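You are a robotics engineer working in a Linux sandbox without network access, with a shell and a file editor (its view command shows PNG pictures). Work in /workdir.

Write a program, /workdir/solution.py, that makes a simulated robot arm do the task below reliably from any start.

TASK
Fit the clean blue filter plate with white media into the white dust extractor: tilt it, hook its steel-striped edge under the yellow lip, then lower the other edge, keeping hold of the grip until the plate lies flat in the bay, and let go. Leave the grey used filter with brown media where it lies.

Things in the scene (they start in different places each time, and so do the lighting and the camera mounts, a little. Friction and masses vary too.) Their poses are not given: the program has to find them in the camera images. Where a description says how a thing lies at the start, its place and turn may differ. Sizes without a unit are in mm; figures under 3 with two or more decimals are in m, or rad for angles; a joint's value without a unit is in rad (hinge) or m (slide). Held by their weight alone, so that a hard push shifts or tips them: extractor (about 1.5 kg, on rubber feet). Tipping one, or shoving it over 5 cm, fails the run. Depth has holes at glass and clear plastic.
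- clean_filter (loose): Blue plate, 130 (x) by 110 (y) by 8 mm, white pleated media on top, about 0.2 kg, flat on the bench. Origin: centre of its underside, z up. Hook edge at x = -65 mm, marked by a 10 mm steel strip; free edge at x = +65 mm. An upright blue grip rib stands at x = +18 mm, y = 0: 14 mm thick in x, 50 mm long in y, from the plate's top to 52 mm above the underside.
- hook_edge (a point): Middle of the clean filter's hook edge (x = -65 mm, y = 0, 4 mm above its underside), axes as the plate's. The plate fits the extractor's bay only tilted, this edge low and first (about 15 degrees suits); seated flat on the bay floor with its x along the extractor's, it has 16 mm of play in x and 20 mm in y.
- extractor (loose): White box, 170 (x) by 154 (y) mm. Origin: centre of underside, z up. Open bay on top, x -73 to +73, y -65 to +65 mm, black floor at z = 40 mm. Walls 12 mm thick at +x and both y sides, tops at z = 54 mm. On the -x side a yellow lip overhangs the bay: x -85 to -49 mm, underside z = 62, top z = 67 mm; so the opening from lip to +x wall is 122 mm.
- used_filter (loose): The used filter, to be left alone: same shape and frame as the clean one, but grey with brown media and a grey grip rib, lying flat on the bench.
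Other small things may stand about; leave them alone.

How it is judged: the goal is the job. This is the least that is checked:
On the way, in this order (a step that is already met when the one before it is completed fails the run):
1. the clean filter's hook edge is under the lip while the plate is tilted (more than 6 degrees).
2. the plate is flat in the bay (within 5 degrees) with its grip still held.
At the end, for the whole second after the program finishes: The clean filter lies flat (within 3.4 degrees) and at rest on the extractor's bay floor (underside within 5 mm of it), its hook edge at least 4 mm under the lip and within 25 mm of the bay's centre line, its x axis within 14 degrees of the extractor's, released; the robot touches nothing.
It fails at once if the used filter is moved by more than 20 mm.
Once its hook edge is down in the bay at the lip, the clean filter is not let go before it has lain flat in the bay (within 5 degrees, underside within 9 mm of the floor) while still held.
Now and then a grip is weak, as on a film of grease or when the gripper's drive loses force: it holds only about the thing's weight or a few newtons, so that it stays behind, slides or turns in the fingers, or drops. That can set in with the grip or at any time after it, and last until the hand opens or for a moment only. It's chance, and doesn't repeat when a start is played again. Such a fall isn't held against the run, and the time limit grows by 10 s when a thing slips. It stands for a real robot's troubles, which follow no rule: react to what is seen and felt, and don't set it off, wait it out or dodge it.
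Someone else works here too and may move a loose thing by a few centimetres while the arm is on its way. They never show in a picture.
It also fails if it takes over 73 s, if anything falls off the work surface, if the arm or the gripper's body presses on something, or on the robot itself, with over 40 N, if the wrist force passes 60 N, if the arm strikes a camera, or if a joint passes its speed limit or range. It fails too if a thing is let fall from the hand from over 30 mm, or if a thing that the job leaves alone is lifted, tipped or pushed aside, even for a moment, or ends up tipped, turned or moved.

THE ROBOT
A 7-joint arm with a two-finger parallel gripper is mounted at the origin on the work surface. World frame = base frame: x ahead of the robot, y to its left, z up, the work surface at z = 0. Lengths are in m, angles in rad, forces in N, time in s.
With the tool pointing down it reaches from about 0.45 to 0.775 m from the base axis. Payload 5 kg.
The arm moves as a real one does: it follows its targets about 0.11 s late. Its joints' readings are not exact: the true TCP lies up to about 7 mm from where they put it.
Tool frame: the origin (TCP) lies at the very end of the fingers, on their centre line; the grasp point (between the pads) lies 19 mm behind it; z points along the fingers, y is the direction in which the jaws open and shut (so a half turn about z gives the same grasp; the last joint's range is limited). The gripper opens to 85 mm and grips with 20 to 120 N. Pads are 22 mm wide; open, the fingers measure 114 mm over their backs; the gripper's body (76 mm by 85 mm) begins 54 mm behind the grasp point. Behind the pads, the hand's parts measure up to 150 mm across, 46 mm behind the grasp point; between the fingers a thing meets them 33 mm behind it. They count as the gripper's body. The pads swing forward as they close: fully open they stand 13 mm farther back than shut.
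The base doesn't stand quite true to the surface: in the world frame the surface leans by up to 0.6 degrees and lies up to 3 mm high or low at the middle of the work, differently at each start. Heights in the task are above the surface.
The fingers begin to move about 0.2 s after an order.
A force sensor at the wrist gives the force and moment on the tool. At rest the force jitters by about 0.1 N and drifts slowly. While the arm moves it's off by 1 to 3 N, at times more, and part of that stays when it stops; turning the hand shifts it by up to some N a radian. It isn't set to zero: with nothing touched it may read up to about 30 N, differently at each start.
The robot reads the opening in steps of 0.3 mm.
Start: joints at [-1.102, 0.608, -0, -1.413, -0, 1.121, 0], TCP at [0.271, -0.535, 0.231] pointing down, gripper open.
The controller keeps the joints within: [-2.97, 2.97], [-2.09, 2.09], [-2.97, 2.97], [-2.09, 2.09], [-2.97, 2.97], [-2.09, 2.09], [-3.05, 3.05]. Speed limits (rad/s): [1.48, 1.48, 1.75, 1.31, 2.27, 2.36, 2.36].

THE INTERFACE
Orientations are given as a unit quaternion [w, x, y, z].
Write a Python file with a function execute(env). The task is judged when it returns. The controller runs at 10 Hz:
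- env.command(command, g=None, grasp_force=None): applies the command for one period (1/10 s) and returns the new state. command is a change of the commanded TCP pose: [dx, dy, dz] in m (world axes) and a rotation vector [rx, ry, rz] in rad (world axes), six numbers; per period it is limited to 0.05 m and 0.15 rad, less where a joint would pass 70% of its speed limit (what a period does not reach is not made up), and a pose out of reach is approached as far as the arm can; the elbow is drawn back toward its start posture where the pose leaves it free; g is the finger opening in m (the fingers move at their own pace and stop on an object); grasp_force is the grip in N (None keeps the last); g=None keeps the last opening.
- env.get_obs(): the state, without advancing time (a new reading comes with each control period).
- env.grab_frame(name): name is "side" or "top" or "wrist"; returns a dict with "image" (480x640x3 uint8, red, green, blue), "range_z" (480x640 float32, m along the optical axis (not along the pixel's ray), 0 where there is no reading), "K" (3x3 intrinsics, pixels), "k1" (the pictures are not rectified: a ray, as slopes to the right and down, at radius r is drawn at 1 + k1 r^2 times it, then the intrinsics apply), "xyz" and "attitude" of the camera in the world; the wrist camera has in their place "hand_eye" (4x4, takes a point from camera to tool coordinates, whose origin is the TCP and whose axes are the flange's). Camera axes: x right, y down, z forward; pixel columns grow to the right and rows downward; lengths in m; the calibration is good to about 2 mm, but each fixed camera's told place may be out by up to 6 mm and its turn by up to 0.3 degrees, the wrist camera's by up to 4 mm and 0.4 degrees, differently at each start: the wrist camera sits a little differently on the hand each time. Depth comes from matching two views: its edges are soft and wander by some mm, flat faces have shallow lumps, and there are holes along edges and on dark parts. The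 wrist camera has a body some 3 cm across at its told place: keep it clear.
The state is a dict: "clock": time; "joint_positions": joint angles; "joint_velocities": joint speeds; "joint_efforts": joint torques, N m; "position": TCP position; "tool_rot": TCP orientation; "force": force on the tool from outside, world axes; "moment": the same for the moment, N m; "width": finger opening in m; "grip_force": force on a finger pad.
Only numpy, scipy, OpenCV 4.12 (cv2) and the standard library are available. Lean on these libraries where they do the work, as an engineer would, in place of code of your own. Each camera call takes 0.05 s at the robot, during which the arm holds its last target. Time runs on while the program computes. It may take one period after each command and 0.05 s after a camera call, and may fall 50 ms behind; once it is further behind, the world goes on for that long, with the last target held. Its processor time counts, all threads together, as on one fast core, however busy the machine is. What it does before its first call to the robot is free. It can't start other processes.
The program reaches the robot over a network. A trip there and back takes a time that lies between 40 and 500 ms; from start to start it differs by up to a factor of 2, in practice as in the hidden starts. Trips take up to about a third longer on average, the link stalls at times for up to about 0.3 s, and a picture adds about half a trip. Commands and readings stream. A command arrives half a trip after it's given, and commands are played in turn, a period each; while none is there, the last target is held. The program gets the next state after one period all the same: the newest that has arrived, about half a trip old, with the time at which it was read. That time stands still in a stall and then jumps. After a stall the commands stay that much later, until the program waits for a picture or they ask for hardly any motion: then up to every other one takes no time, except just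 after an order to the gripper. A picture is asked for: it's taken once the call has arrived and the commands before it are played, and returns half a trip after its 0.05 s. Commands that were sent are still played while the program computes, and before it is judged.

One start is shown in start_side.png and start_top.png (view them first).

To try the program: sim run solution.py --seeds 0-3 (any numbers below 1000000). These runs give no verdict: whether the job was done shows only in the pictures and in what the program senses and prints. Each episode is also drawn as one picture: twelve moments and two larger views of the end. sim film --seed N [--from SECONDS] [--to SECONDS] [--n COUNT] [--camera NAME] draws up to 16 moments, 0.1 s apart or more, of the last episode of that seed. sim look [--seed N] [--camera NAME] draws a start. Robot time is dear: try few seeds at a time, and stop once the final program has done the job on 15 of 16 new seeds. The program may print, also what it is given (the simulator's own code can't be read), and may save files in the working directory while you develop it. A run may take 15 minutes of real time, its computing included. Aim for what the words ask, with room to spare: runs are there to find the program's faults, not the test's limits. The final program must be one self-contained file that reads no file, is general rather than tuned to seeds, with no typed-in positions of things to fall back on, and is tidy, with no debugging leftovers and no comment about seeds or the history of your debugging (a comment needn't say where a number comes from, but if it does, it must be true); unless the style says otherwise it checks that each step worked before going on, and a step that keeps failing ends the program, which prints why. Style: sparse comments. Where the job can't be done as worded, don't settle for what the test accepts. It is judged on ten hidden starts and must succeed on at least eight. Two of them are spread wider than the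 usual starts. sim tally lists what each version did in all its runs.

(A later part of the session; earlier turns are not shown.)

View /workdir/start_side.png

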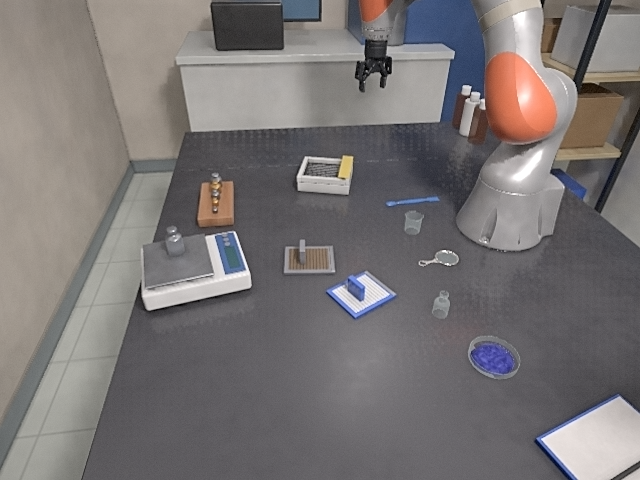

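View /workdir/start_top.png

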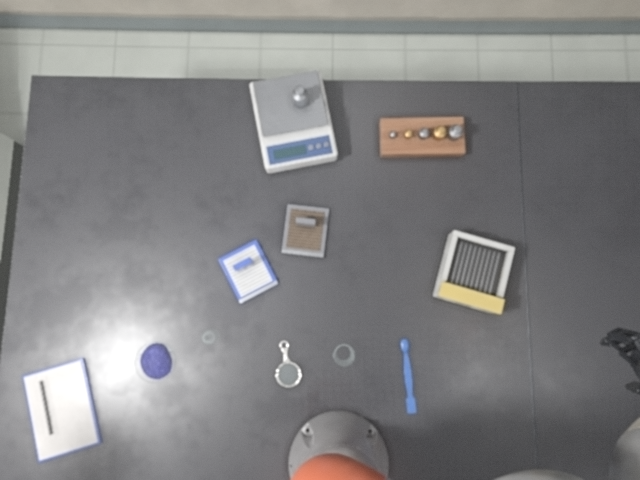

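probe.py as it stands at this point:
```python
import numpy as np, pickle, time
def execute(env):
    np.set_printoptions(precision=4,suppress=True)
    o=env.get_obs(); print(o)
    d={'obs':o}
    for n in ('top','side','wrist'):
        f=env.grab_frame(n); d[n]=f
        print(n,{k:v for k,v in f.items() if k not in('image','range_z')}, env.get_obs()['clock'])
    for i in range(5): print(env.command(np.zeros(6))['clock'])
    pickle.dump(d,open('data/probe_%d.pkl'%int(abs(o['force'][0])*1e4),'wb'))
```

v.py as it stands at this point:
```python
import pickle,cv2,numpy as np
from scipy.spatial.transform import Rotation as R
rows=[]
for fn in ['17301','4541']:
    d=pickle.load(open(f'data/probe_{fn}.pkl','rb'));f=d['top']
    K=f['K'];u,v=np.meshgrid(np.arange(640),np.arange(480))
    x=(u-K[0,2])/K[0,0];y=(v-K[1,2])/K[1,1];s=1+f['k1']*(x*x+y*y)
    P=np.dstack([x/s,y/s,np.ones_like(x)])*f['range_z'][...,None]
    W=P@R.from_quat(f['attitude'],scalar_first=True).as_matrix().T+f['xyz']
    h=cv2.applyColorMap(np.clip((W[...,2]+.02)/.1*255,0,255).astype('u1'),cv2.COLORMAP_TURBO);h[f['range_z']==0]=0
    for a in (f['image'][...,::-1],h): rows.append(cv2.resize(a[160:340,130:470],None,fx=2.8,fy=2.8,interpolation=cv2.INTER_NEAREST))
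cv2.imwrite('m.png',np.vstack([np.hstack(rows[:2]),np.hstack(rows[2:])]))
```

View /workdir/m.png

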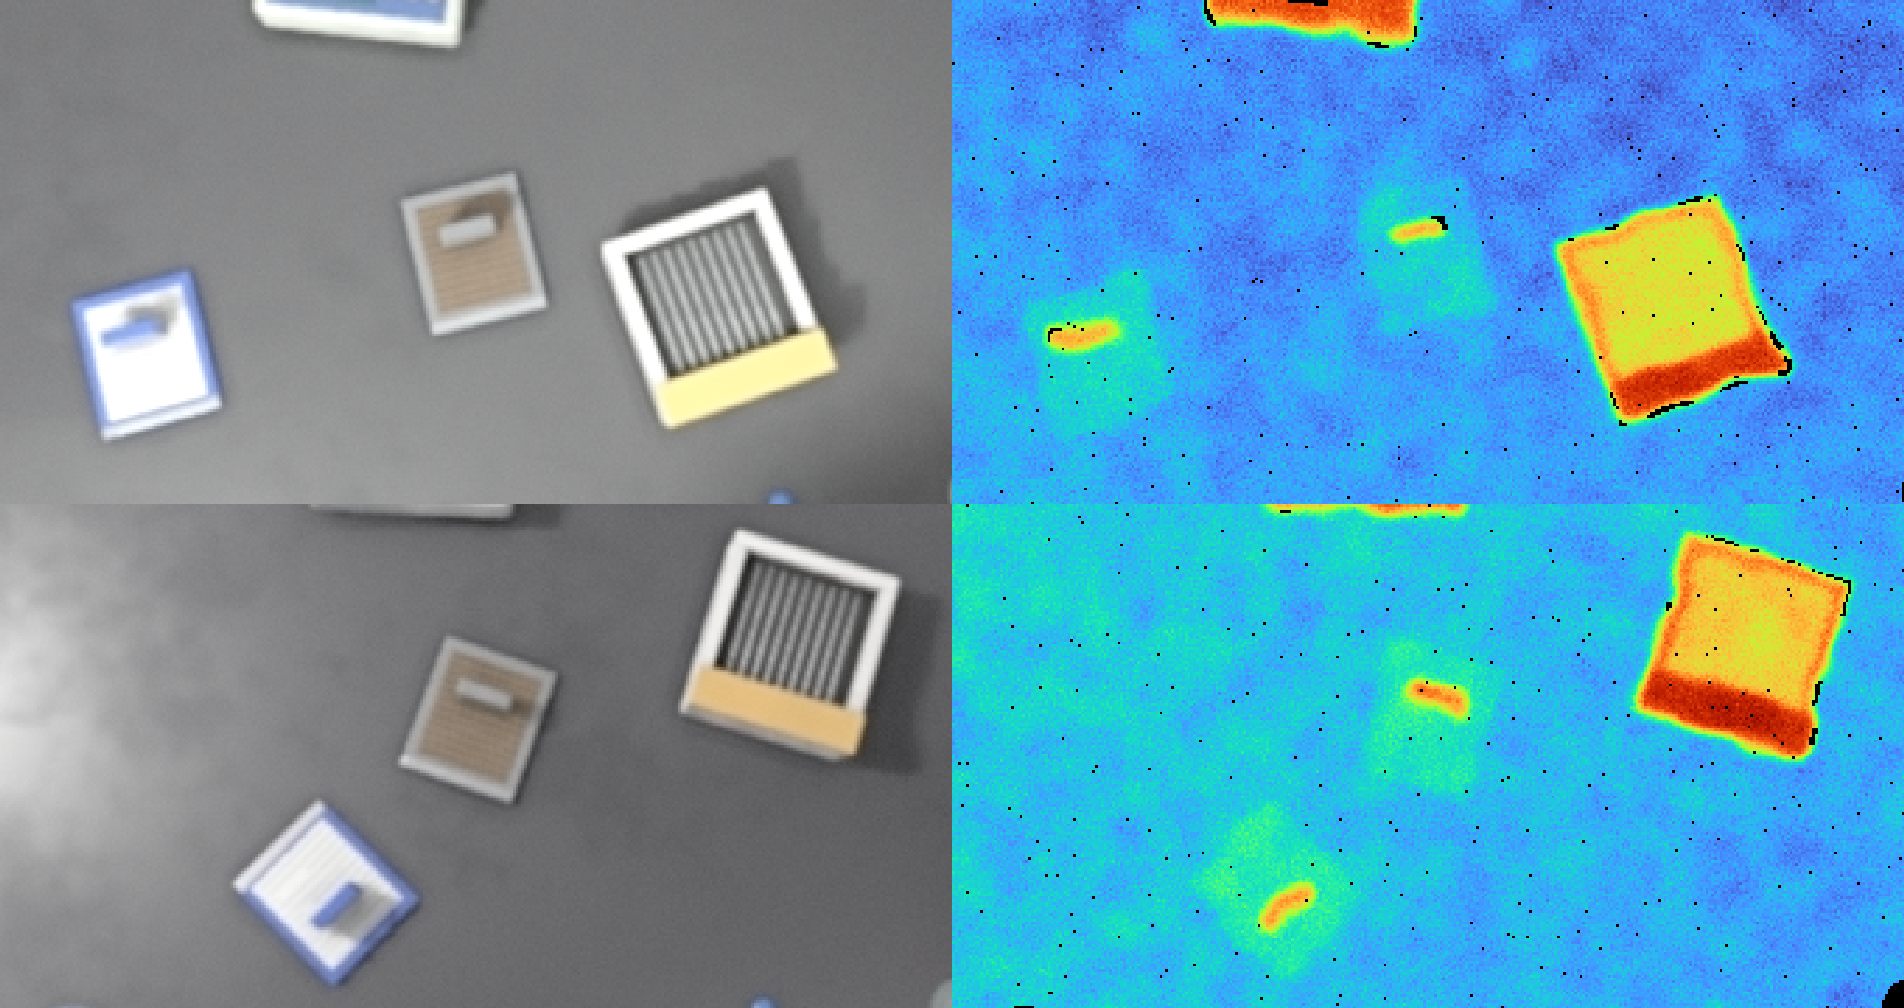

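```bash
cd /workdir; cat > probe.py <<'E'
import numpy as np, pickle, time
from scipy.spatial.transform import Rotation as R
def execute(env):
    np.set_printoptions(precision=4,suppress=True,linewidth=200)
    f=env.grab_frame('top')
    def w(u,v,z):
        u=u/2.8+130-.5;v=v/2.8+160-.5;K=f['K']
        d=R.from_quat(f['attitude'],scalar_first=True).apply([(u-K[0,2])/K[0,0],(v-K[1,2])/K[0,0],1]);return f['xyz']+d*(z-f['xyz'][2])/d[2]
    c=np.array([w(*p,.008) for p in [(70,300),(192,268),(222,405),(105,440)]]);pc=c.mean(0);d=c[0]+c[1]-c[2]-c[3];pa=np.arctan2(d[1],d[0])
    c=np.array([w(*p,.06) for p in [(601,243),(766,188),(837,368),(668,428)]]);ec=c.mean(0);d=c[0]+c[1]-c[2]-c[3];ea=np.arctan2(d[1],d[0])
    print(pc,pa,ec,ea)
    out=[]
    def go(p,yaw,tilt=0,log=False,v=.25):
        o=env.get_obs();r=R.from_rotvec(-tilt*np.array([-np.sin(yaw),np.cos(yaw),0]))*R.from_euler('xz',[np.pi,yaw-np.pi/2])
        d=np.r_[p-o['position'],(r*R.from_quat(o['tool_rot'],scalar_first=True).inv()).as_rotvec()]
        n=int(max(np.linalg.norm(d[:3])/v,np.linalg.norm(d[3:])/.7)*10)+4
        s=np.diff(.5-.5*np.cos(np.linspace(0,np.pi,n+1)))
        for k in list(s)+[0]*8:
            o=env.command(d*k)
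            if log: print(o['clock'],round(k,3),(o['position']-p)*1e3,o['force'],abs(o['joint_velocities']).max().round(3))
        print('at',o['clock'],(o['position']-p)*1e3,(r*R.from_quat(o['tool_rot'],scalar_first=True).inv()).as_rotvec(),o['force'],o['moment'],o['joint_positions'],o['width'],o['grip_force'])
        out.append((env.grab_frame('wrist'),env.get_obs()))
    g=pc+.018*np.array([np.cos(pa),np.sin(pa),0]);e=ec+.018*np.array([np.cos(ea),np.sin(ea),0])
    go(np.r_[e[:2],.23],ea)
    go(np.r_[g[:2],.16],pa)
    env.command(np.zeros(6),g=.05)
    go(np.r_[g[:2],.075],pa,log=True)
    go(np.r_[g[:2],.02],pa,v=.08)
    for i in range(14):
        o=env.command(np.zeros(6),g=0,grasp_force=60);print(o['clock'],o['width'],o['grip_force'],o['force'])
    go(np.r_[g[:2],.04],pa,v=.08)
    go(np.r_[g[:2],.13],pa)
    go(np.r_[e[:2],.13],ea)
    go(np.r_[e[:2]+.035*np.array([np.cos(ea),np.sin(ea)]),.12],ea,.26)
    go(np.r_[e[:2]+.06*np.array([-np.sin(ea),np.cos(ea)]),.13],ea)
    pickle.dump(out,open('data/w1.pkl','wb'))
E
sim run probe.py --seeds 1
cat > v.py <<'E'
import pickle,cv2,numpy as np
from scipy.spatial.transform import Rotation as R
A=[];B=[]
for f,o in pickle.load(open('data/w1.pkl','rb')):
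    K=f['K'];u,v=np.meshgrid(np.arange(640),np.arange(480))
    x=(u-K[0,2])/K[0,0];y=(v-K[1,2])/K[1,1];s=1+f['k1']*(x*x+y*y)
    P=np.dstack([x/s,y/s,np.ones_like(x)])*f['range_z'][...,None]
    P=P@f['hand_eye'][:3,:3].T+f['hand_eye'][:3,3]
    W=P@R.from_quat(o['tool_rot'],scalar_first=True).as_matrix().T+o['position']
    h=cv2.applyColorMap((((W[...,2]+.01)%.08)/.08*255).astype('u1'),cv2.COLORMAP_TURBO);h[f['range_z']==0]=0
    A.append(f['image'][...,::-1]);B.append(h)
for n,a in (('m',A),('m2',B)): cv2.imwrite(n+'.png',np.vstack([np.hstack(a[i*3:i*3+3]) for i in range(3)]))
E
python3 v.py
```

View /workdir/m.png

View /workdir/m2.png

```text
seed 1: ran (24.98 s)
  peaks (forces smoothed over 0.04 s; joint_speed as a share of its limit): {'wrist_N': 7.64, 'joint_speed': 0.44}
  printed:
    [0.4311 0.4232 0.008 ] 0.2504523260280163 [ 0.4602 -0.098   0.06  ] 0.3243411073067281
    at 3.3417 [-0.0067  0.0008 -0.0082] [-0. -0. -0.] [  1.5661 -10.9168  -5.1384] [0.024  0.0031 0.0155] [-0.2678  0.3745  0.0955 -1.7851 -0.0418  0.984   1.0907] 0.08526 0.0
    at 6.9833 [-0.0191  0.011  -0.0003] [-0.     -0.0001  0.    ] [  1.9881 -11.0887  -5.1257] [ 0.0091 -0.0137  0.038 ] [ 0.706   0.7346  0.0874 -1.3986 -0.069   1.0114  2.1279] 0.08526 0.0
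    7.525 0.05 [-0.0455  0.0138 84.9886] [  1.8846 -11.0769  -5.0954] 0.002
    7.625 0.139 [-0.0131 -0.0073 85.0001] [  1.9179 -10.9607  -5.1135] 0.019
    7.725 0.2 [ 0.0591  0.0504 83.8971] [  2.184 -11.126  -4.17 ] 0.053
    7.825 0.223 [ 0.1525  0.1333 78.2934] [ 0.9121 -9.9528 -2.4738] 0.17
    7.925 0.2 [ 0.1695  0.1747 66.2638] [  1.3587 -11.8537  -3.1383] 0.273
    8.025 0.139 [ 0.1632  0.1616 49.655 ] [ 1.2737 -9.2697 -3.8529] 0.322
    8.125 0.05 [ 0.1226  0.1104 31.6546] [  2.494  -11.0165  -5.1365] 0.307
    8.225 0 [ 0.0013 -0.0261 15.7648] [  1.3627 -10.4944  -6.1762] 0.232
    8.325 0 [-0.0992 -0.1046  5.2011] [  1.1397 -10.7803  -6.2285] 0.12
    8.425 0 [-0.1015 -0.12    0.8887] [  1.6915 -10.9715  -5.6356] 0.033
    8.525 0 [ 0.0143 -0.0518  0.1259] [  1.55   -10.917   -5.0885] 0.02
    8.625 0 [ 0.0176 -0.0125  0.0328] [  1.7089 -10.9947  -4.8964] 0.019
    8.725 0 [ 0.0444 -0.0109  0.0185] [  1.6252 -10.9079  -4.8879] 0.019
    8.825 0 [ 0.0646 -0.0166  0.0405] [  1.5366 -10.9769  -4.8858] 0.018
    8.925 0 [ 0.0464 -0.0117  0.0235] [  1.4636 -10.9519  -4.8536] 0.016
    at 8.925 [ 0.0464 -0.0117  0.0235] [-0.      0.0001  0.    ] [  1.4636 -10.9519  -4.8536] [ 0.0092 -0.0161  0.0361] [ 0.734   0.8552  0.0429 -1.4278 -0.0428  0.8595  2.1105] 0.04988 0.0
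    at 11.0667 [-0.02   -0.011  -0.0012] [ 0.     -0.0001 -0.    ] [  1.9543 -10.8701  -4.8995] [ 0.0115 -0.0173  0.0394] [ 0.7486  0.9456  0.0202 -1.4235 -0.0234  0.7728  2.0975] 0.04988 0.0
    11.5 0.04988 0.0 [  1.9588 -10.8844  -4.9725]
    11.6 0.04988 0.0 [  1.9196 -10.8177  -4.9156]
    11.7 0.04988 0.0 [  1.8832 -10.9376  -4.9535]
    11.8 0.04959 0.0 [  1.9797 -10.8957  -5.0412]
    11.9 0.03538 0.0 [  1.9373 -10.7987  -5.0595]
    12.0 0.02059 0.0 [  2.0496 -11.0346  -5.1447]
    12.1 0.01305 60.20770847797394 [  2.4584 -10.913    2.4848]
    12.2 0.01305 60.275044441223145 [  2.0095 -10.9323   2.1835]
    12.3 0.01305 60.2734637260437 [  2.0048 -10.9009   2.3778]
    12.4 0.01305 60.2726411819458 [  2.0271 -11.115    2.3558]
    12.5 0.01305 60.27380704879761 [  2.0584 -10.9714   2.2885]
    12.6 0.01305 60.27309536933899 [  2.0197 -11.0588   2.3424]
    12.7 0.01305 60.272841453552246 [  2.0213 -11.0247   2.4021]
    12.8 0.01305 60.27319550514221 [  2.0982 -10.9924   2.3316]
    at 14.2 [-0.1484 -0.1119 -0.3155] [ 0.0002 -0.0002 -0.0001] [  1.8512 -10.8245  -7.6679] [ 0.0443 -0.028   0.0359] [ 0.7569  0.9119  0.0073 -1.4274 -0.008   0.8025  2.0872] 0.01305 58.8312953710556
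    at 16.0417 [ 0.0088 -0.0081 -0.0165] [ 0.     -0.      0.0001] [  1.4809 -11.1043  -7.8178] [ 0.0504 -0.0244  0.0332] [ 0.7585  0.7732  0.0047 -1.4139 -0.004   0.9546  2.0845] 0.01305 58.83152961730957
    at 19.5833 [-0.0197  0.0769  0.018 ] [-0.0002 -0.     -0.0001] [  1.8387 -11.15    -7.3198] [ 0.0588 -0.0192  0.0226] [-0.1701  0.5325 -0.0264 -1.8585  0.0199  0.7509  1.039 ] 0.01305 58.889150619506836
    at 21.425 [-0.032   0.0118 -0.0195] [-0.     -0.0001  0.    ] [  1.7253 -11.1538  -7.3161] [-0.0915  0.3932  0.0017] [-0.3377  0.5151  0.1231 -1.9728  0.1801  0.4423  0.8548] 0.01305 58.760334849357605
    at 23.2583 [ 0.0319 -0.0322  0.0255] [ 0.0001  0.0001 -0.0001] [  2.1487 -10.9704  -7.1541] [ 0.055  -0.0176  0.0255] [-0.0588  0.4877 -0.0226 -1.9375  0.016   0.7165  1.1556] 0.01305 58.82980942726135
seed 1 drawn, picture: /workdir/pics/film_3_1.png
1 run
```

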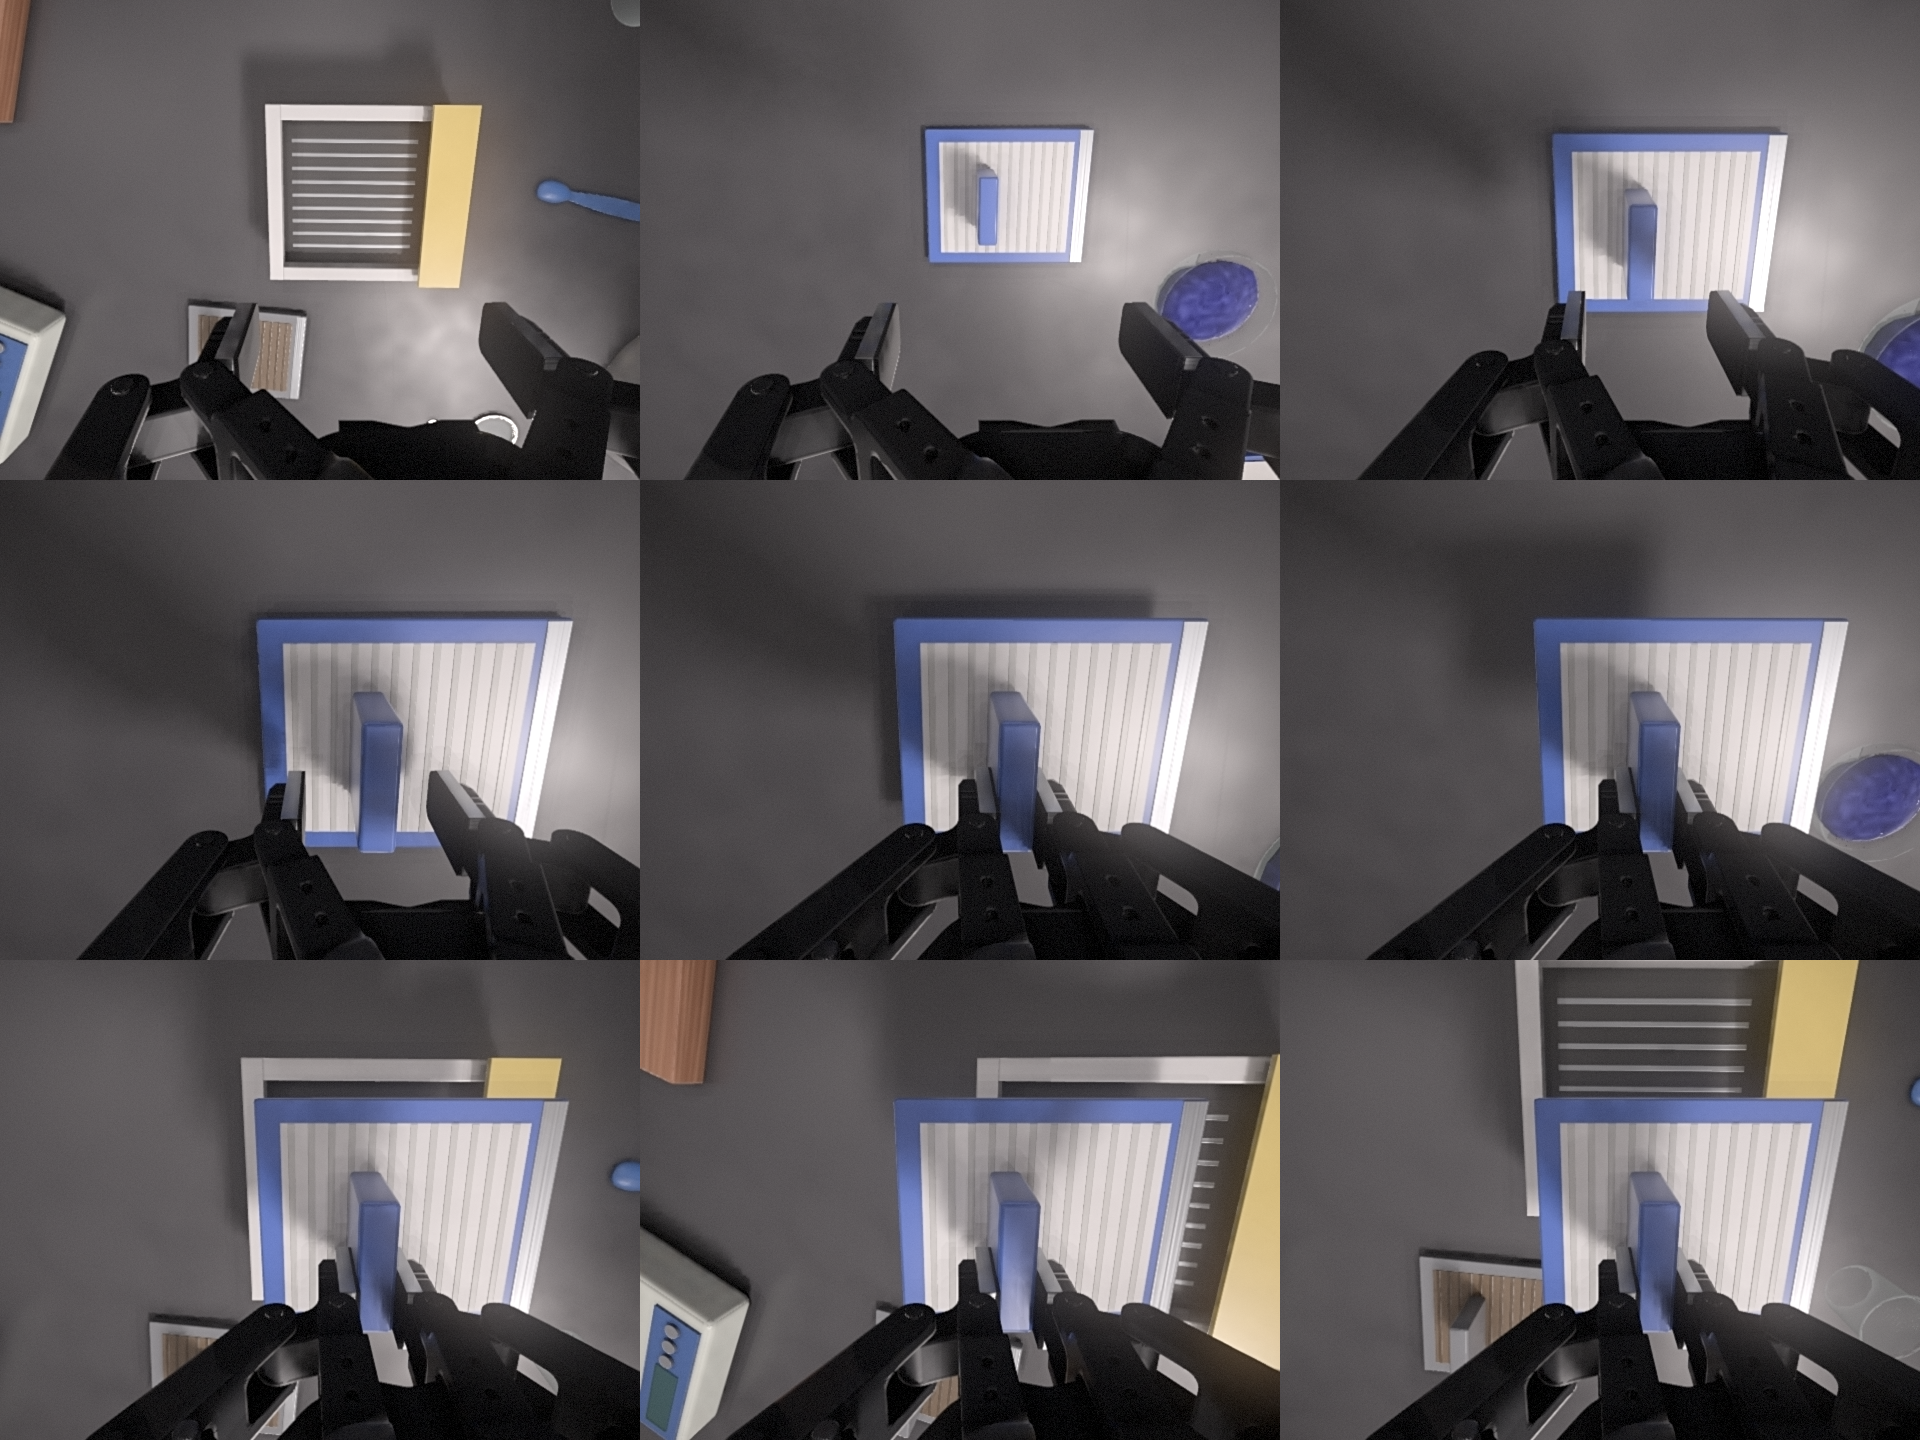

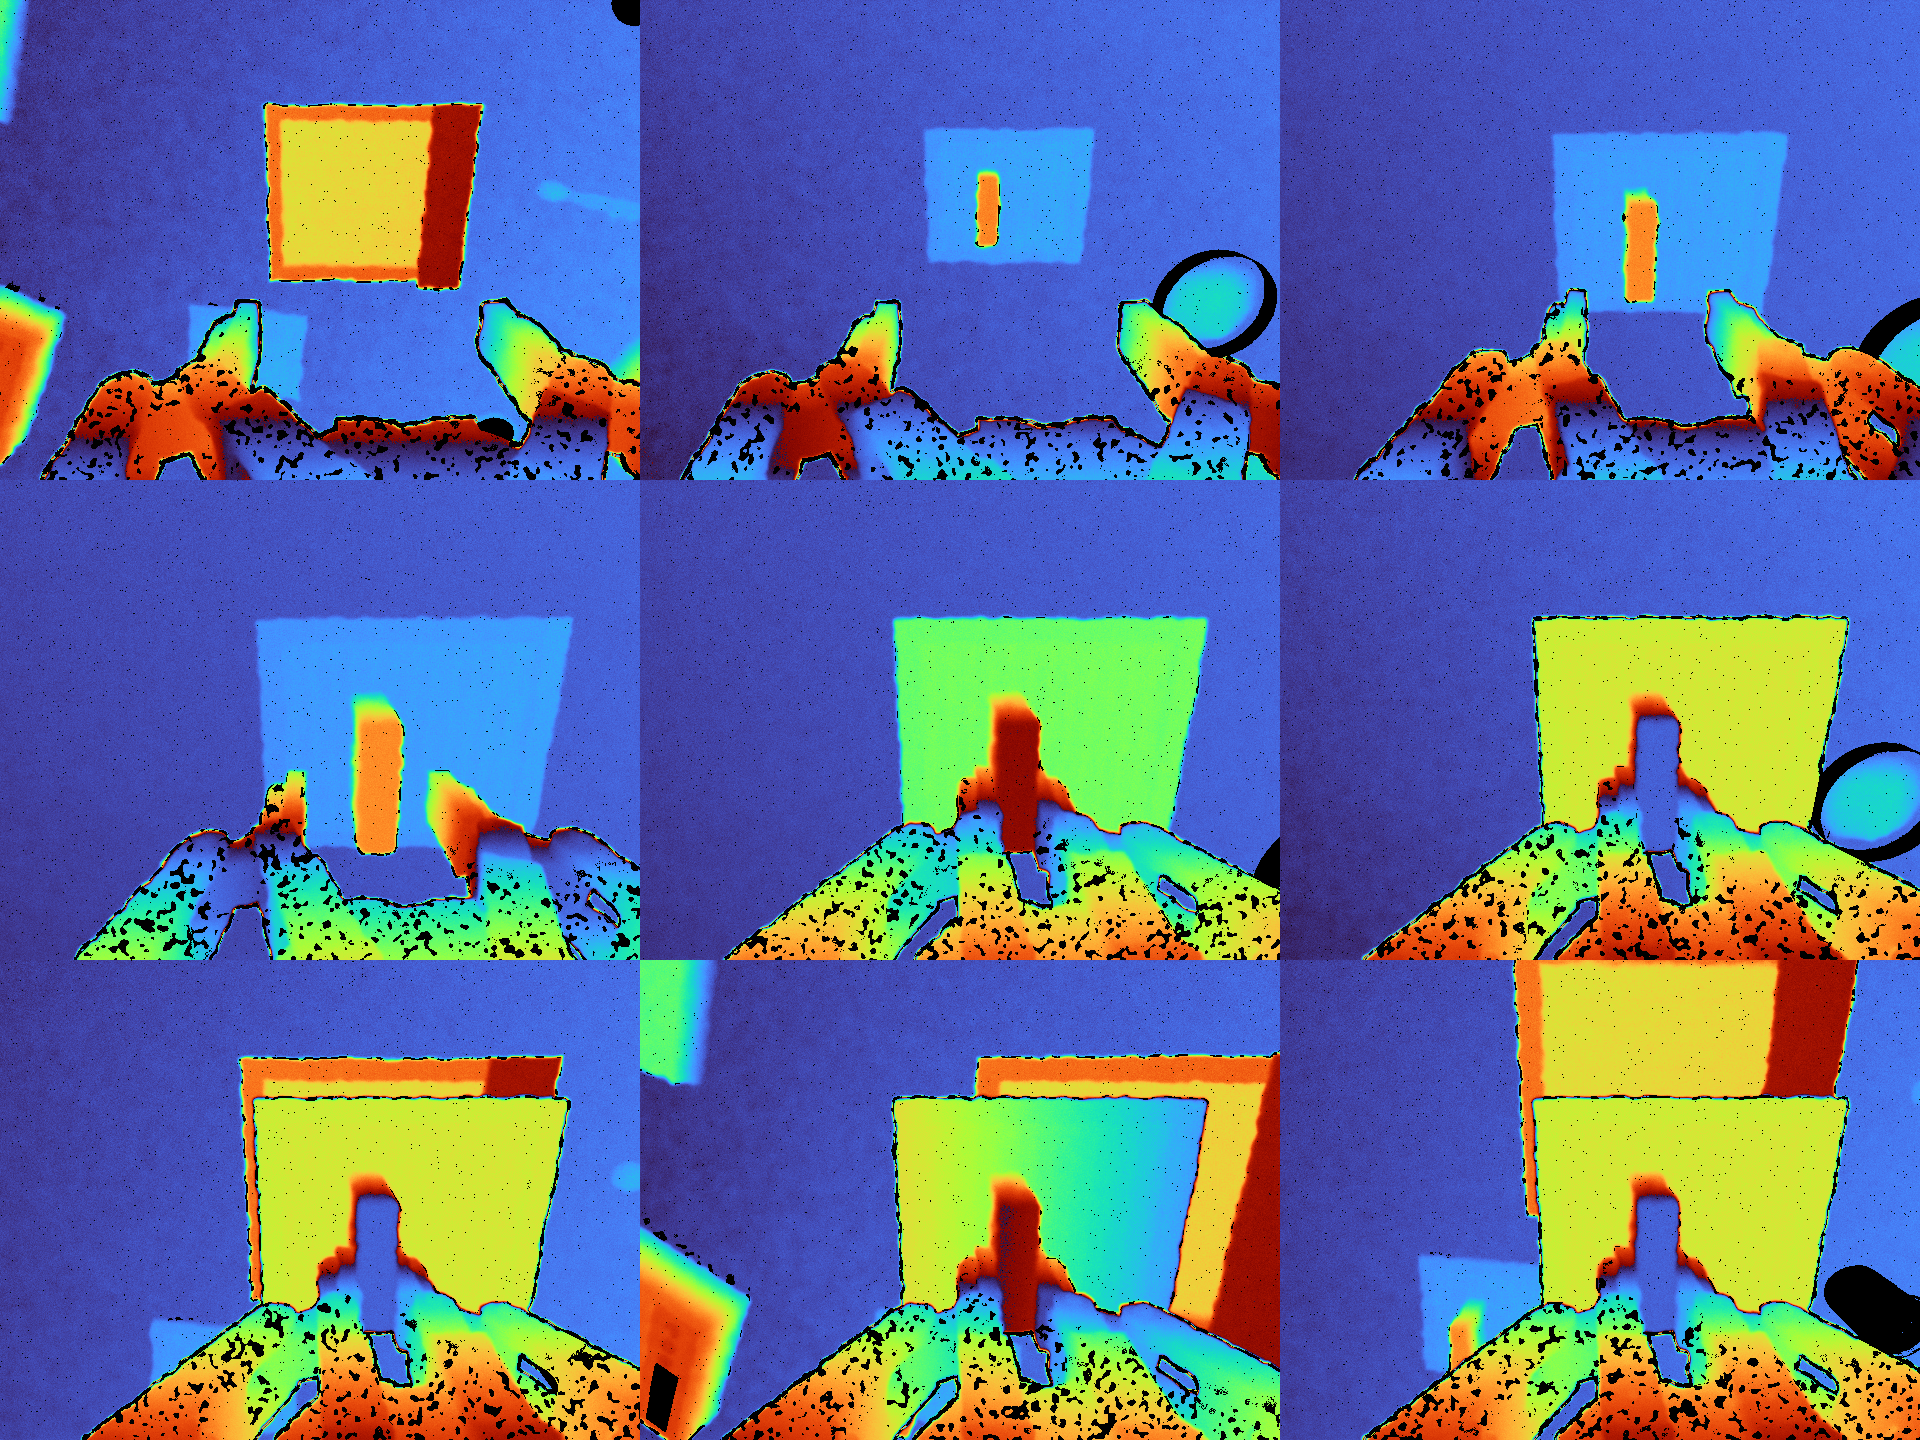

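```bash
cd /workdir; cat > solution.py <<'E'
"""Fit the clean filter plate into the dust extractor. Poses are 4x4 matrices."""
import cv2
import numpy as np
from scipy.optimize import least_squares
from scipy.spatial import cKDTree
from scipy.spatial.transform import Rotation

MM = 1e-3
CELL = 4 * MM

# Boxes in mm: x0, x1, y0, y1, z0, z1.
SLAB = (-65, 65, -55, 55, 0, 8.5)
RIB = (11, 25, -25, 25, 8, 52)
RIM = [(55, 65, -55, 55, 0, 8), (-55, 65, 45, 55, 0, 8), (-55, 65, -55, -45, 0, 8)]
MEDIA = [(-48, 4, -42, 42, 0, 9), (32, 52, -42, 42, 0, 9)]
BODY = (-85, 85, -77, 77, 0, 40)
FLOOR = (-45, 70, -62, 62, 0, 40)
LIP = (-85, -49, -77, 77, 62, 67)
BACK_WALL = (-85, -73, -77, 77, 40, 62)
END_WALL = (73, 85, -77, 77, 40, 54)
SIDE_WALLS = [(-73, 73, 65, 77, 40, 54), (-73, 73, -77, -65, 40, 54)]

HOOK = np.array([-65, 0, 0]) * MM
FINGERTIPS = np.array([18, 0, 18]) * MM
OPENING, GRIP_FORCE = 50 * MM, 60
SHOULDER, HAND_LENGTH, WRIST_REACH = np.array([0, 0, 0.36]), 0.30, (0.422, 0.805)
TIME_LIMIT, SLIP_ALLOWANCE = 73, 10


class StepFailed(Exception):
    pass


class Blocked(StepFailed):
    pass


# Geometry

def pose(xyz=(0, 0, 0), rotvec=(0, 0, 0)):
    T = np.eye(4)
    T[:3, :3], T[:3, 3] = Rotation.from_rotvec(rotvec).as_matrix(), xyz
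    return T


def quat_pose(xyz, quat):
    return pose(xyz, Rotation.from_quat(np.roll(quat, -1)).as_rotvec())


def inv(T):
    return np.linalg.inv(T)


def apply(T, points):
    return points @ T[:3, :3].T + T[:3, 3]


def raised(T, dz):
    return pose((0, 0, dz)) @ T


def wrap(angle):
    return (angle + np.pi) % (2 * np.pi) - np.pi


def yaw(T):
    return np.arctan2(T[1, 0] - T[0, 1], T[0, 0] + T[1, 1])


def tilt_deg(T):
    return np.degrees(np.arccos(np.clip(T[2, 2], -1, 1)))


def levelled(T):
    return pose(T[:3, 3], (0, 0, yaw(T)))


def difference(A, B):
    turn = Rotation.from_matrix(B[:3, :3] @ A[:3, :3].T).as_rotvec()
    return np.r_[B[:3, 3] - A[:3, 3], turn]


def near(A, B, mm, deg):
    d = difference(A, B)
    return np.linalg.norm(d[:3]) < mm * MM and np.linalg.norm(d[3:]) < np.radians(deg)


def signed_distance(boxes, points):
    points = np.ascontiguousarray(points.T)
    result = np.inf
    for box in np.reshape(boxes, (-1, 3, 2)) * MM:
        q = np.maximum(box[:, :1] - points, points - box[:, 1:])
        outside = np.sqrt((np.maximum(q, 0) ** 2).sum(0))
        result = np.minimum(result, outside + np.minimum(q.max(0), 0))
    return result


def covers(boxes, points, margin=0):
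    x, y = points[..., 0] / MM, points[..., 1] / MM
    return np.any([(x > b[0] - margin) & (x < b[1] + margin) &
                   (y > b[2] - margin) & (y < b[3] + margin) for b in boxes], axis=0)


def top_samples(boxes):
    return MM * np.array([(x, y, b[5]) for b in boxes
                          for x in np.arange(b[0] + 4, b[1] - 3, 3)
                          for y in np.arange(b[2] + 4, b[3] - 3, 3)])


# Perception

class View:
    """A picture as a coloured point cloud in the world frame."""

    def __init__(self, frame, camera, stride):
        self.camera, self.K, self.k1 = camera, np.asarray(frame["K"]), frame["k1"]
        self.depth = frame["range_z"]
        r, g, b = cv2.split(frame["image"].astype(np.float32))
        blue = (b - r > 0.14 * b + 6) & (b - g > 0.07 * b + 3)
        yellow = (np.minimum(r, g) - b > 0.08 * r + 4) & (r > 70)
        self.colours = {"blue": blue, "yellow": yellow, "plain": ~blue}
        v, u = stride * np.array(np.nonzero(self.depth[::stride, ::stride] > 0))
        drawn = (np.c_[u, v] - self.K[:2, 2]) / np.diag(self.K)[:2]
        rays = drawn
        for _ in range(2):
            rays = drawn / (1 + self.k1 * (rays ** 2).sum(1, keepdims=True))
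        self.points = apply(camera, np.c_[rays, np.ones(len(u))] * self.depth[v, u, None])
        self.blue, self.yellow = blue[v, u], yellow[v, u]

    def agreement(self, points, colour):
        """Share of the unhidden points that show the expected depth and colour."""
        p = apply(inv(self.camera), points)
        rays = p[:, :2] / p[:, 2:]
        drawn = rays * (1 + self.k1 * (rays ** 2).sum(1, keepdims=True))
        u, v = np.rint(drawn * np.diag(self.K)[:2] + self.K[:2, 2]).astype(int).T
        inside = (u >= 0) & (v >= 0) & (u < self.depth.shape[1]) & (v < self.depth.shape[0])
        u, v, z = u[inside], v[inside], p[inside, 2]
        error = (self.depth[v, u] - z) / (2 * MM + 0.009 * z)
        seen = error > -1
        good = seen & (error < 1) & self.colours[colour][v, u]
        return good.sum() / max(seen.sum(), 0.08 * len(points), 8)

    def match(self, features, template, centre, radius):
        """Best planar poses of a template in a plan view of per-point features."""
        n, half = int(2 * radius / CELL), 30
        corner = np.asarray(centre[:2]) - radius
        cells = np.floor((self.points[:, :2] - corner) / CELL).astype(int)
        inside = ((cells >= 0) & (cells < n)).all(1)
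        index = cells[inside] @ (n, 1)
        count = np.maximum(np.bincount(index, minlength=n * n), 1)
        plans = [np.float32(np.bincount(index, f[inside], n * n) / count).reshape(n, n)
                 for f in features]
        grid = CELL * np.moveaxis(np.mgrid[-half:half + 1, -half:half + 1], 0, -1)
        found = []
        for angle in np.radians(np.arange(0, 360, 6)):
            kernels = template(grid @ pose(rotvec=(0, 0, angle))[:2, :2])
            score = sum(cv2.filter2D(p, -1, np.float32(k), borderType=cv2.BORDER_CONSTANT)
                        for p, k in zip(plans, kernels))
            _, best, _, (j, i) = cv2.minMaxLoc(score)
            xy = corner + CELL * np.array([i + 0.5, j + 0.5])
            found.append((best, pose((*xy, 0), (0, 0, angle))))
        distinct = []
        for _, T in sorted(found, key=lambda item: -item[0]):
            if len(distinct) < 5 and not any(near(T, other, 25, 25) for other in distinct):
                distinct.append(T)
        return distinct


class Model:
    def __init__(self, boxes, lowest, faces):
        self.boxes, self.lowest = boxes, lowest
        self.faces = [(top_samples(part), colour) for part, colour in faces]

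    def distance(self, T, points):
        return signed_distance(self.boxes, apply(inv(T), points))

    def quality(self, view, T):
        return min(view.agreement(apply(T, points), colour) for points, colour in self.faces)

    def refine(self, points, T):
        points = points[(np.abs(points - T[:3, 3]) < 0.14).all(1)]
        points = points[::len(points) // 12000 + 1]
        for gate in (9 * MM, 4 * MM):
            local = apply(inv(T), points)
            local = local[(np.abs(signed_distance(self.boxes, local)) < gate) &
                          (local[:, 2] > self.lowest)]
            if len(local) < 100:
                break
            local = local[::len(local) // 4000 + 1]
            x = least_squares(
                lambda x: signed_distance(self.boxes, apply(pose(x[:3], x[3:]), local)),
                np.zeros(6), loss="soft_l1", f_scale=MM, x_scale=[0.005] * 3 + [0.08] * 3,
                ftol=1e-4, max_nfev=15).x
            T = T @ inv(pose(x[:3], x[3:]))
        return T

    def best_fit(self, view, points, guesses, least):
        best = None
        for guess in guesses:
            T = self.refine(points, guess)
            quality = self.quality(view, T)
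            if quality > least:
                best, least = T, quality
            if quality > 0.8:
                break
        return best


PLATE = Model([SLAB, RIB], 4 * MM, [([RIB], "blue"), (RIM, "blue"), (MEDIA, "plain")])
EXTRACTOR = Model([BODY, LIP, BACK_WALL, END_WALL] + SIDE_WALLS, 30 * MM,
                  [([LIP], "yellow"), (SIDE_WALLS, "plain"), ([FLOOR, END_WALL], "plain")])


def mean_over(mask):
    return mask / mask.sum()


def plate_template(xy):
    around = covers([SLAB], xy, 14) & ~covers([SLAB], xy, 5)
    return [mean_over(covers(RIM, xy)) + 0.6 * mean_over(covers([RIB], xy))
            - 1.3 * mean_over(covers(MEDIA, xy)) - 0.5 * mean_over(around)]


def extractor_template(xy):
    lip, body = covers([LIP], xy), covers([BODY], xy)
    walls = covers([END_WALL] + SIDE_WALLS, xy) & ~lip
    return [2.0 * lip, 2.0 * walls, body & ~lip & ~walls, -1.0 * body]


def plate_guesses(view, centre, radius):
    for T in view.match([view.blue], plate_template, centre, radius):
        local = apply(inv(T), view.points)
        local = local[covers(MEDIA, local) & (local[:, 2] < 0.14)]
        if len(local) > 100:
            local = local[::len(local) // 500 + 1]
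            A = np.c_[local[:, :2], np.ones(len(local))]
            a, b, z = least_squares(lambda c: A @ c - local[:, 2], [0, 0, np.median(local[:, 2])],
                                    loss="cauchy", f_scale=2 * MM).x
            yield T @ pose((0, 0, z), np.arctan([b, -a, 0])) @ pose((0, 0, -SLAB[5] * MM))


def find_plate(view, centre, radius=0.2, least=0.6):
    return PLATE.best_fit(view, view.points, plate_guesses(view, centre, radius), least)


def find_extractor(view, centre, bench, radius=0.2, least=0.6):
    z = (view.points[:, 2] - bench) / MM
    features = [view.yellow & (z > 55) & (z < 80), ~view.yellow & (z > 47) & (z < 62),
                (z > 30) & (z <= 47), z < 20]
    guesses = [raised(T, bench) for T in view.match(features, extractor_template, centre, radius)]
    return EXTRACTOR.best_fit(view, view.points, guesses, least)


def bench_height(view):
    x, y, z = view.points.T
    return np.median(z[(np.abs(z) < 0.025) & (x > 0.25) & (np.hypot(x, y) < 0.9)])


# Motion

DOWN = pose(rotvec=(np.pi, 0, 0))


def to_polar(T):
    """Azimuth, radius, height, spin of the last joint, and lean of the tool."""
    x, y, z = T[:3, 3]
    azimuth, upright = np.arctan2(y, x), T @ DOWN
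    lean = difference(levelled(upright), upright)[3:5]
    return np.r_[azimuth, np.hypot(x, y), z, wrap(azimuth - yaw(upright)), lean]


def from_polar(q):
    azimuth, radius, z, spin, *lean = q
    xyz = (radius * np.cos(azimuth), radius * np.sin(azimuth), z)
    return pose(xyz, (*lean, 0)) @ pose(rotvec=(0, 0, azimuth - spin)) @ DOWN


def reach_error(T):
    """How far the wrist would be outside (+) or inside (-) of what the elbow allows."""
    d = np.linalg.norm(T[:3, 3] - HAND_LENGTH * T[:3, 2] - SHOULDER)
    return d - np.clip(d, *WRIST_REACH)


def within_reach(T):
    q = to_polar(T)
    q[1] -= reach_error(T)
    return from_polar(q)


class Arm:
    def __init__(self, env):
        self.env, self.state = env, env.get_obs()
        self.target = self.tool

    @property
    def tool(self):
        return quat_pose(self.state["position"], self.state["tool_rot"])

    @property
    def force(self):
        return np.array(self.state["force"])

    @property
    def gripping(self):
        return 8 * MM < self.state["width"] < 22 * MM

    def step(self, target, **gripper):
        self.state = self.env.command(difference(self.target, target), **gripper)
        self.target = target

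    def wait(self, periods, until=lambda: False):
        for _ in range(periods):
            if until():
                break
            self.step(self.target)
        return until()

    def still(self):
        return np.abs(self.state["joint_velocities"]).max() < 0.03

    def move(self, goal, speed=0.18, force_limit=np.inf, holding=False):
        start = to_polar(self.target)
        d = to_polar(goal) - start
        seconds = max(abs(d[0]) / 0.55, abs(d[0]) * start[1] / (2 * speed),
                      np.hypot(*d[1:3]) / speed, abs(d[3]) / 0.9, abs(d[0] - d[3]) / 0.9,
                      np.hypot(*d[4:]) / min(0.4, 8 * speed))
        rest = self.force
        for phase in np.linspace(0, np.pi, int(10 * seconds) + 4)[1:]:
            self.step(from_polar(start + d * (1 - np.cos(phase)) / 2))
            if holding and not self.gripping:
                raise StepFailed("the plate slipped out of the fingers")
            if np.linalg.norm(self.force - rest) > force_limit:
                self.back_off(self.force - rest)
                raise Blocked("met an unexpected force")

    def back_off(self, push):
        start = to_polar(self.target)
        goal = to_polar(pose(2 * MM * push / np.linalg.norm(push)) @ self.tool)
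        for q in np.linspace(start, goal, 3)[1:]:
            self.step(from_polar(q))

    def look(self):
        self.wait(3)
        for _ in range(3):
            frame = self.env.grab_frame("wrist")
            self.state = self.env.get_obs()
            if self.still():
                break
            self.wait(2)
        # The controller drops motion that it cannot make within a period.
        if not near(self.tool, self.target, 2, 0.7):
            self.target = self.tool
        return View(frame, self.tool @ frame["hand_eye"], 2)

    def look_from_top(self):
        frame = self.env.grab_frame("top")
        return View(frame, quat_pose(frame["xyz"], frame["attitude"]), 1)

    def open(self):
        self.step(self.target, g=OPENING)
        if not self.wait(25, lambda: self.state["width"] > OPENING - 5 * MM):
            raise StepFailed("the gripper did not open")

    def close(self):
        self.step(self.target, g=0.0, grasp_force=GRIP_FORCE)
        self.wait(25, lambda: self.state["width"] < 17 * MM)
        self.wait(2)
        if not self.gripping:
            raise StepFailed("the fingers did not close on the rib")
E
cat > t.py <<'E'
import pickle,time,glob,cv2,numpy as np
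from solution import *
np.set_printoptions(precision=2,suppress=True,linewidth=200)
def draw(im,view,T,boxes,col):
    for b in boxes:
        p=apply(inv(view.camera)@T,MM*np.array([(b[0],b[2],b[5]),(b[1],b[2],b[5]),(b[1],b[3],b[5]),(b[0],b[3],b[5])]))
        r=p[:,:2]/p[:,2:];r=r*(1+view.k1*(r**2).sum(1,keepdims=True))
        cv2.polylines(im,[np.int32((r*view.K[0,0]+view.K[:2,2])*16)],True,col,1,cv2.LINE_AA,4)
def s(T,M,v): return None if T is None else (T[:3,3]*1e3,Rotation.from_matrix(T[:3,:3]).as_euler('xyz',True),np.array([v.agreement(apply(T,p),c) for p,c in M.faces]))
if __name__=='__main__':
  A=[]
  for fn in sorted(glob.glob('data/probe*')):
    f=pickle.load(open(fn,'rb'))['top'];t=time.process_time();v=View(f,quat_pose(f['xyz'],f['attitude']),1)
    P=find_plate(v,(.5,0),.65,.3);E=find_extractor(v,(.5,0),bench_height(v),.65,.3);print(time.process_time()-t,bench_height(v),s(P,PLATE,v),s(E,EXTRACTOR,v))
  for i,(f,o) in enumerate(pickle.load(open('data/w1.pkl','rb'))):
    t=time.process_time();T=quat_pose(o['position'],o['tool_rot']);v=View(f,T@f['hand_eye'],2);P=E=None
    if 1<=i<=3: P=find_plate(v,(.43,.42));H=inv(T)@P
    if i>3: P=PLATE.refine(v.points,T@H);print('  hand',(inv(P)@T)[:3,3]*1e3)
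    if i in(0,6,7,8): E=find_extractor(v,(.46,-.1),bench_height(v),least=.1)
    print(i,round(time.process_time()-t,2),s(P,PLATE,v),s(E,EXTRACTOR,v))
    im=f['image'][...,::-1].copy()
    if P is not None: draw(im,v,P,PLATE.boxes+RIM,(0,0,255))
    if E is not None: draw(im,v,E,[LIP,END_WALL]+SIDE_WALLS,(0,255,0))
    A.append(im)
  cv2.imwrite('m.png',np.vstack([np.hstack(A[i*3:i*3+3]) for i in range(3)]))
E
OMP_NUM_THREADS=1 OPENBLAS_NUM_THREADS=1 python3 t.py
```

View /workdir/m.png

```text
2.819728076 -0.0008162830035782775 (array([428.62, 422.43,   1.61]), array([-0.76, -0.52, 14.35]), array([0.87, 1.  , 0.99])) (array([462.27, -99.72,  -0.24]), array([ 0.85,  0.42, 18.27]), array([0.9 , 0.74, 0.98]))
2.752166573 0.005112330536444665 (array([396.73, 240.36,   6.43]), array([   0.11,    0.69, -130.58]), array([0.62, 0.98, 1.  ])) (array([ 625.87, -186.38,    3.77]), array([ -0.11,   0.46, -16.41]), array([0.98, 0.75, 0.98]))
0 0.28 None (array([ 462.37, -106.46,   -0.68]), array([ 0.38,  0.86, 17.9 ]), array([1., 1., 1.]))
1 0.1 (array([435.81, 411.05,  -1.82]), array([-0.26,  0.87, 14.54]), array([1., 1., 1.])) None
2 0.1 (array([435.74, 411.28,  -2.15]), array([-0.16,  0.87, 14.36]), array([1., 1., 1.])) None
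3 0.1 (array([435.53, 411.58,  -2.34]), array([-0.01,  0.86, 14.42]), array([1., 1., 1.])) None
  hand [14.65 12.38 22.73]
4 0.02 (array([437.  , 411.99,  17.01]), array([ 0.04,  0.29, 13.58]), array([1., 1., 1.])) None
  hand [14.11 12.35 22.77]
5 0.03 (array([437.52, 412.38, 107.32]), array([-0.02,  0.3 , 13.09]), array([1., 1., 1.])) None
  hand [14.54 12.47 22.72]
6 0.4 (array([ 466.98, -108.54,  107.37]), array([ 0.04,  0.28, 17.58]), array([1., 1., 1.])) (array([ 461.78, -106.05,   -0.52]), array([ 0.83,  0.85, 18.56]), array([1.  , 1.  , 0.61]))
  hand [14.5  12.25 22.71]
7 0.31 (array([506.15, -95.16,  94.28]), array([  0.27, -14.63,  17.64]), array([0.8, 1. , 1. ])) (array([ 462.7 , -106.2 ,   -0.45]), array([ 0.38,  0.86, 18.38]), array([1.  , 1.  , 0.94]))
  hand [14.7  12.34 22.71]
8 0.5 (array([447.78, -51.71, 107.37]), array([-0.02,  0.28, 17.73]), array([1., 1., 1.])) (array([ 470.84, -160.48,   -1.13]), array([-0.01,  0.89, -0.97]), array([0.83, 0.25, 0.99]))
```

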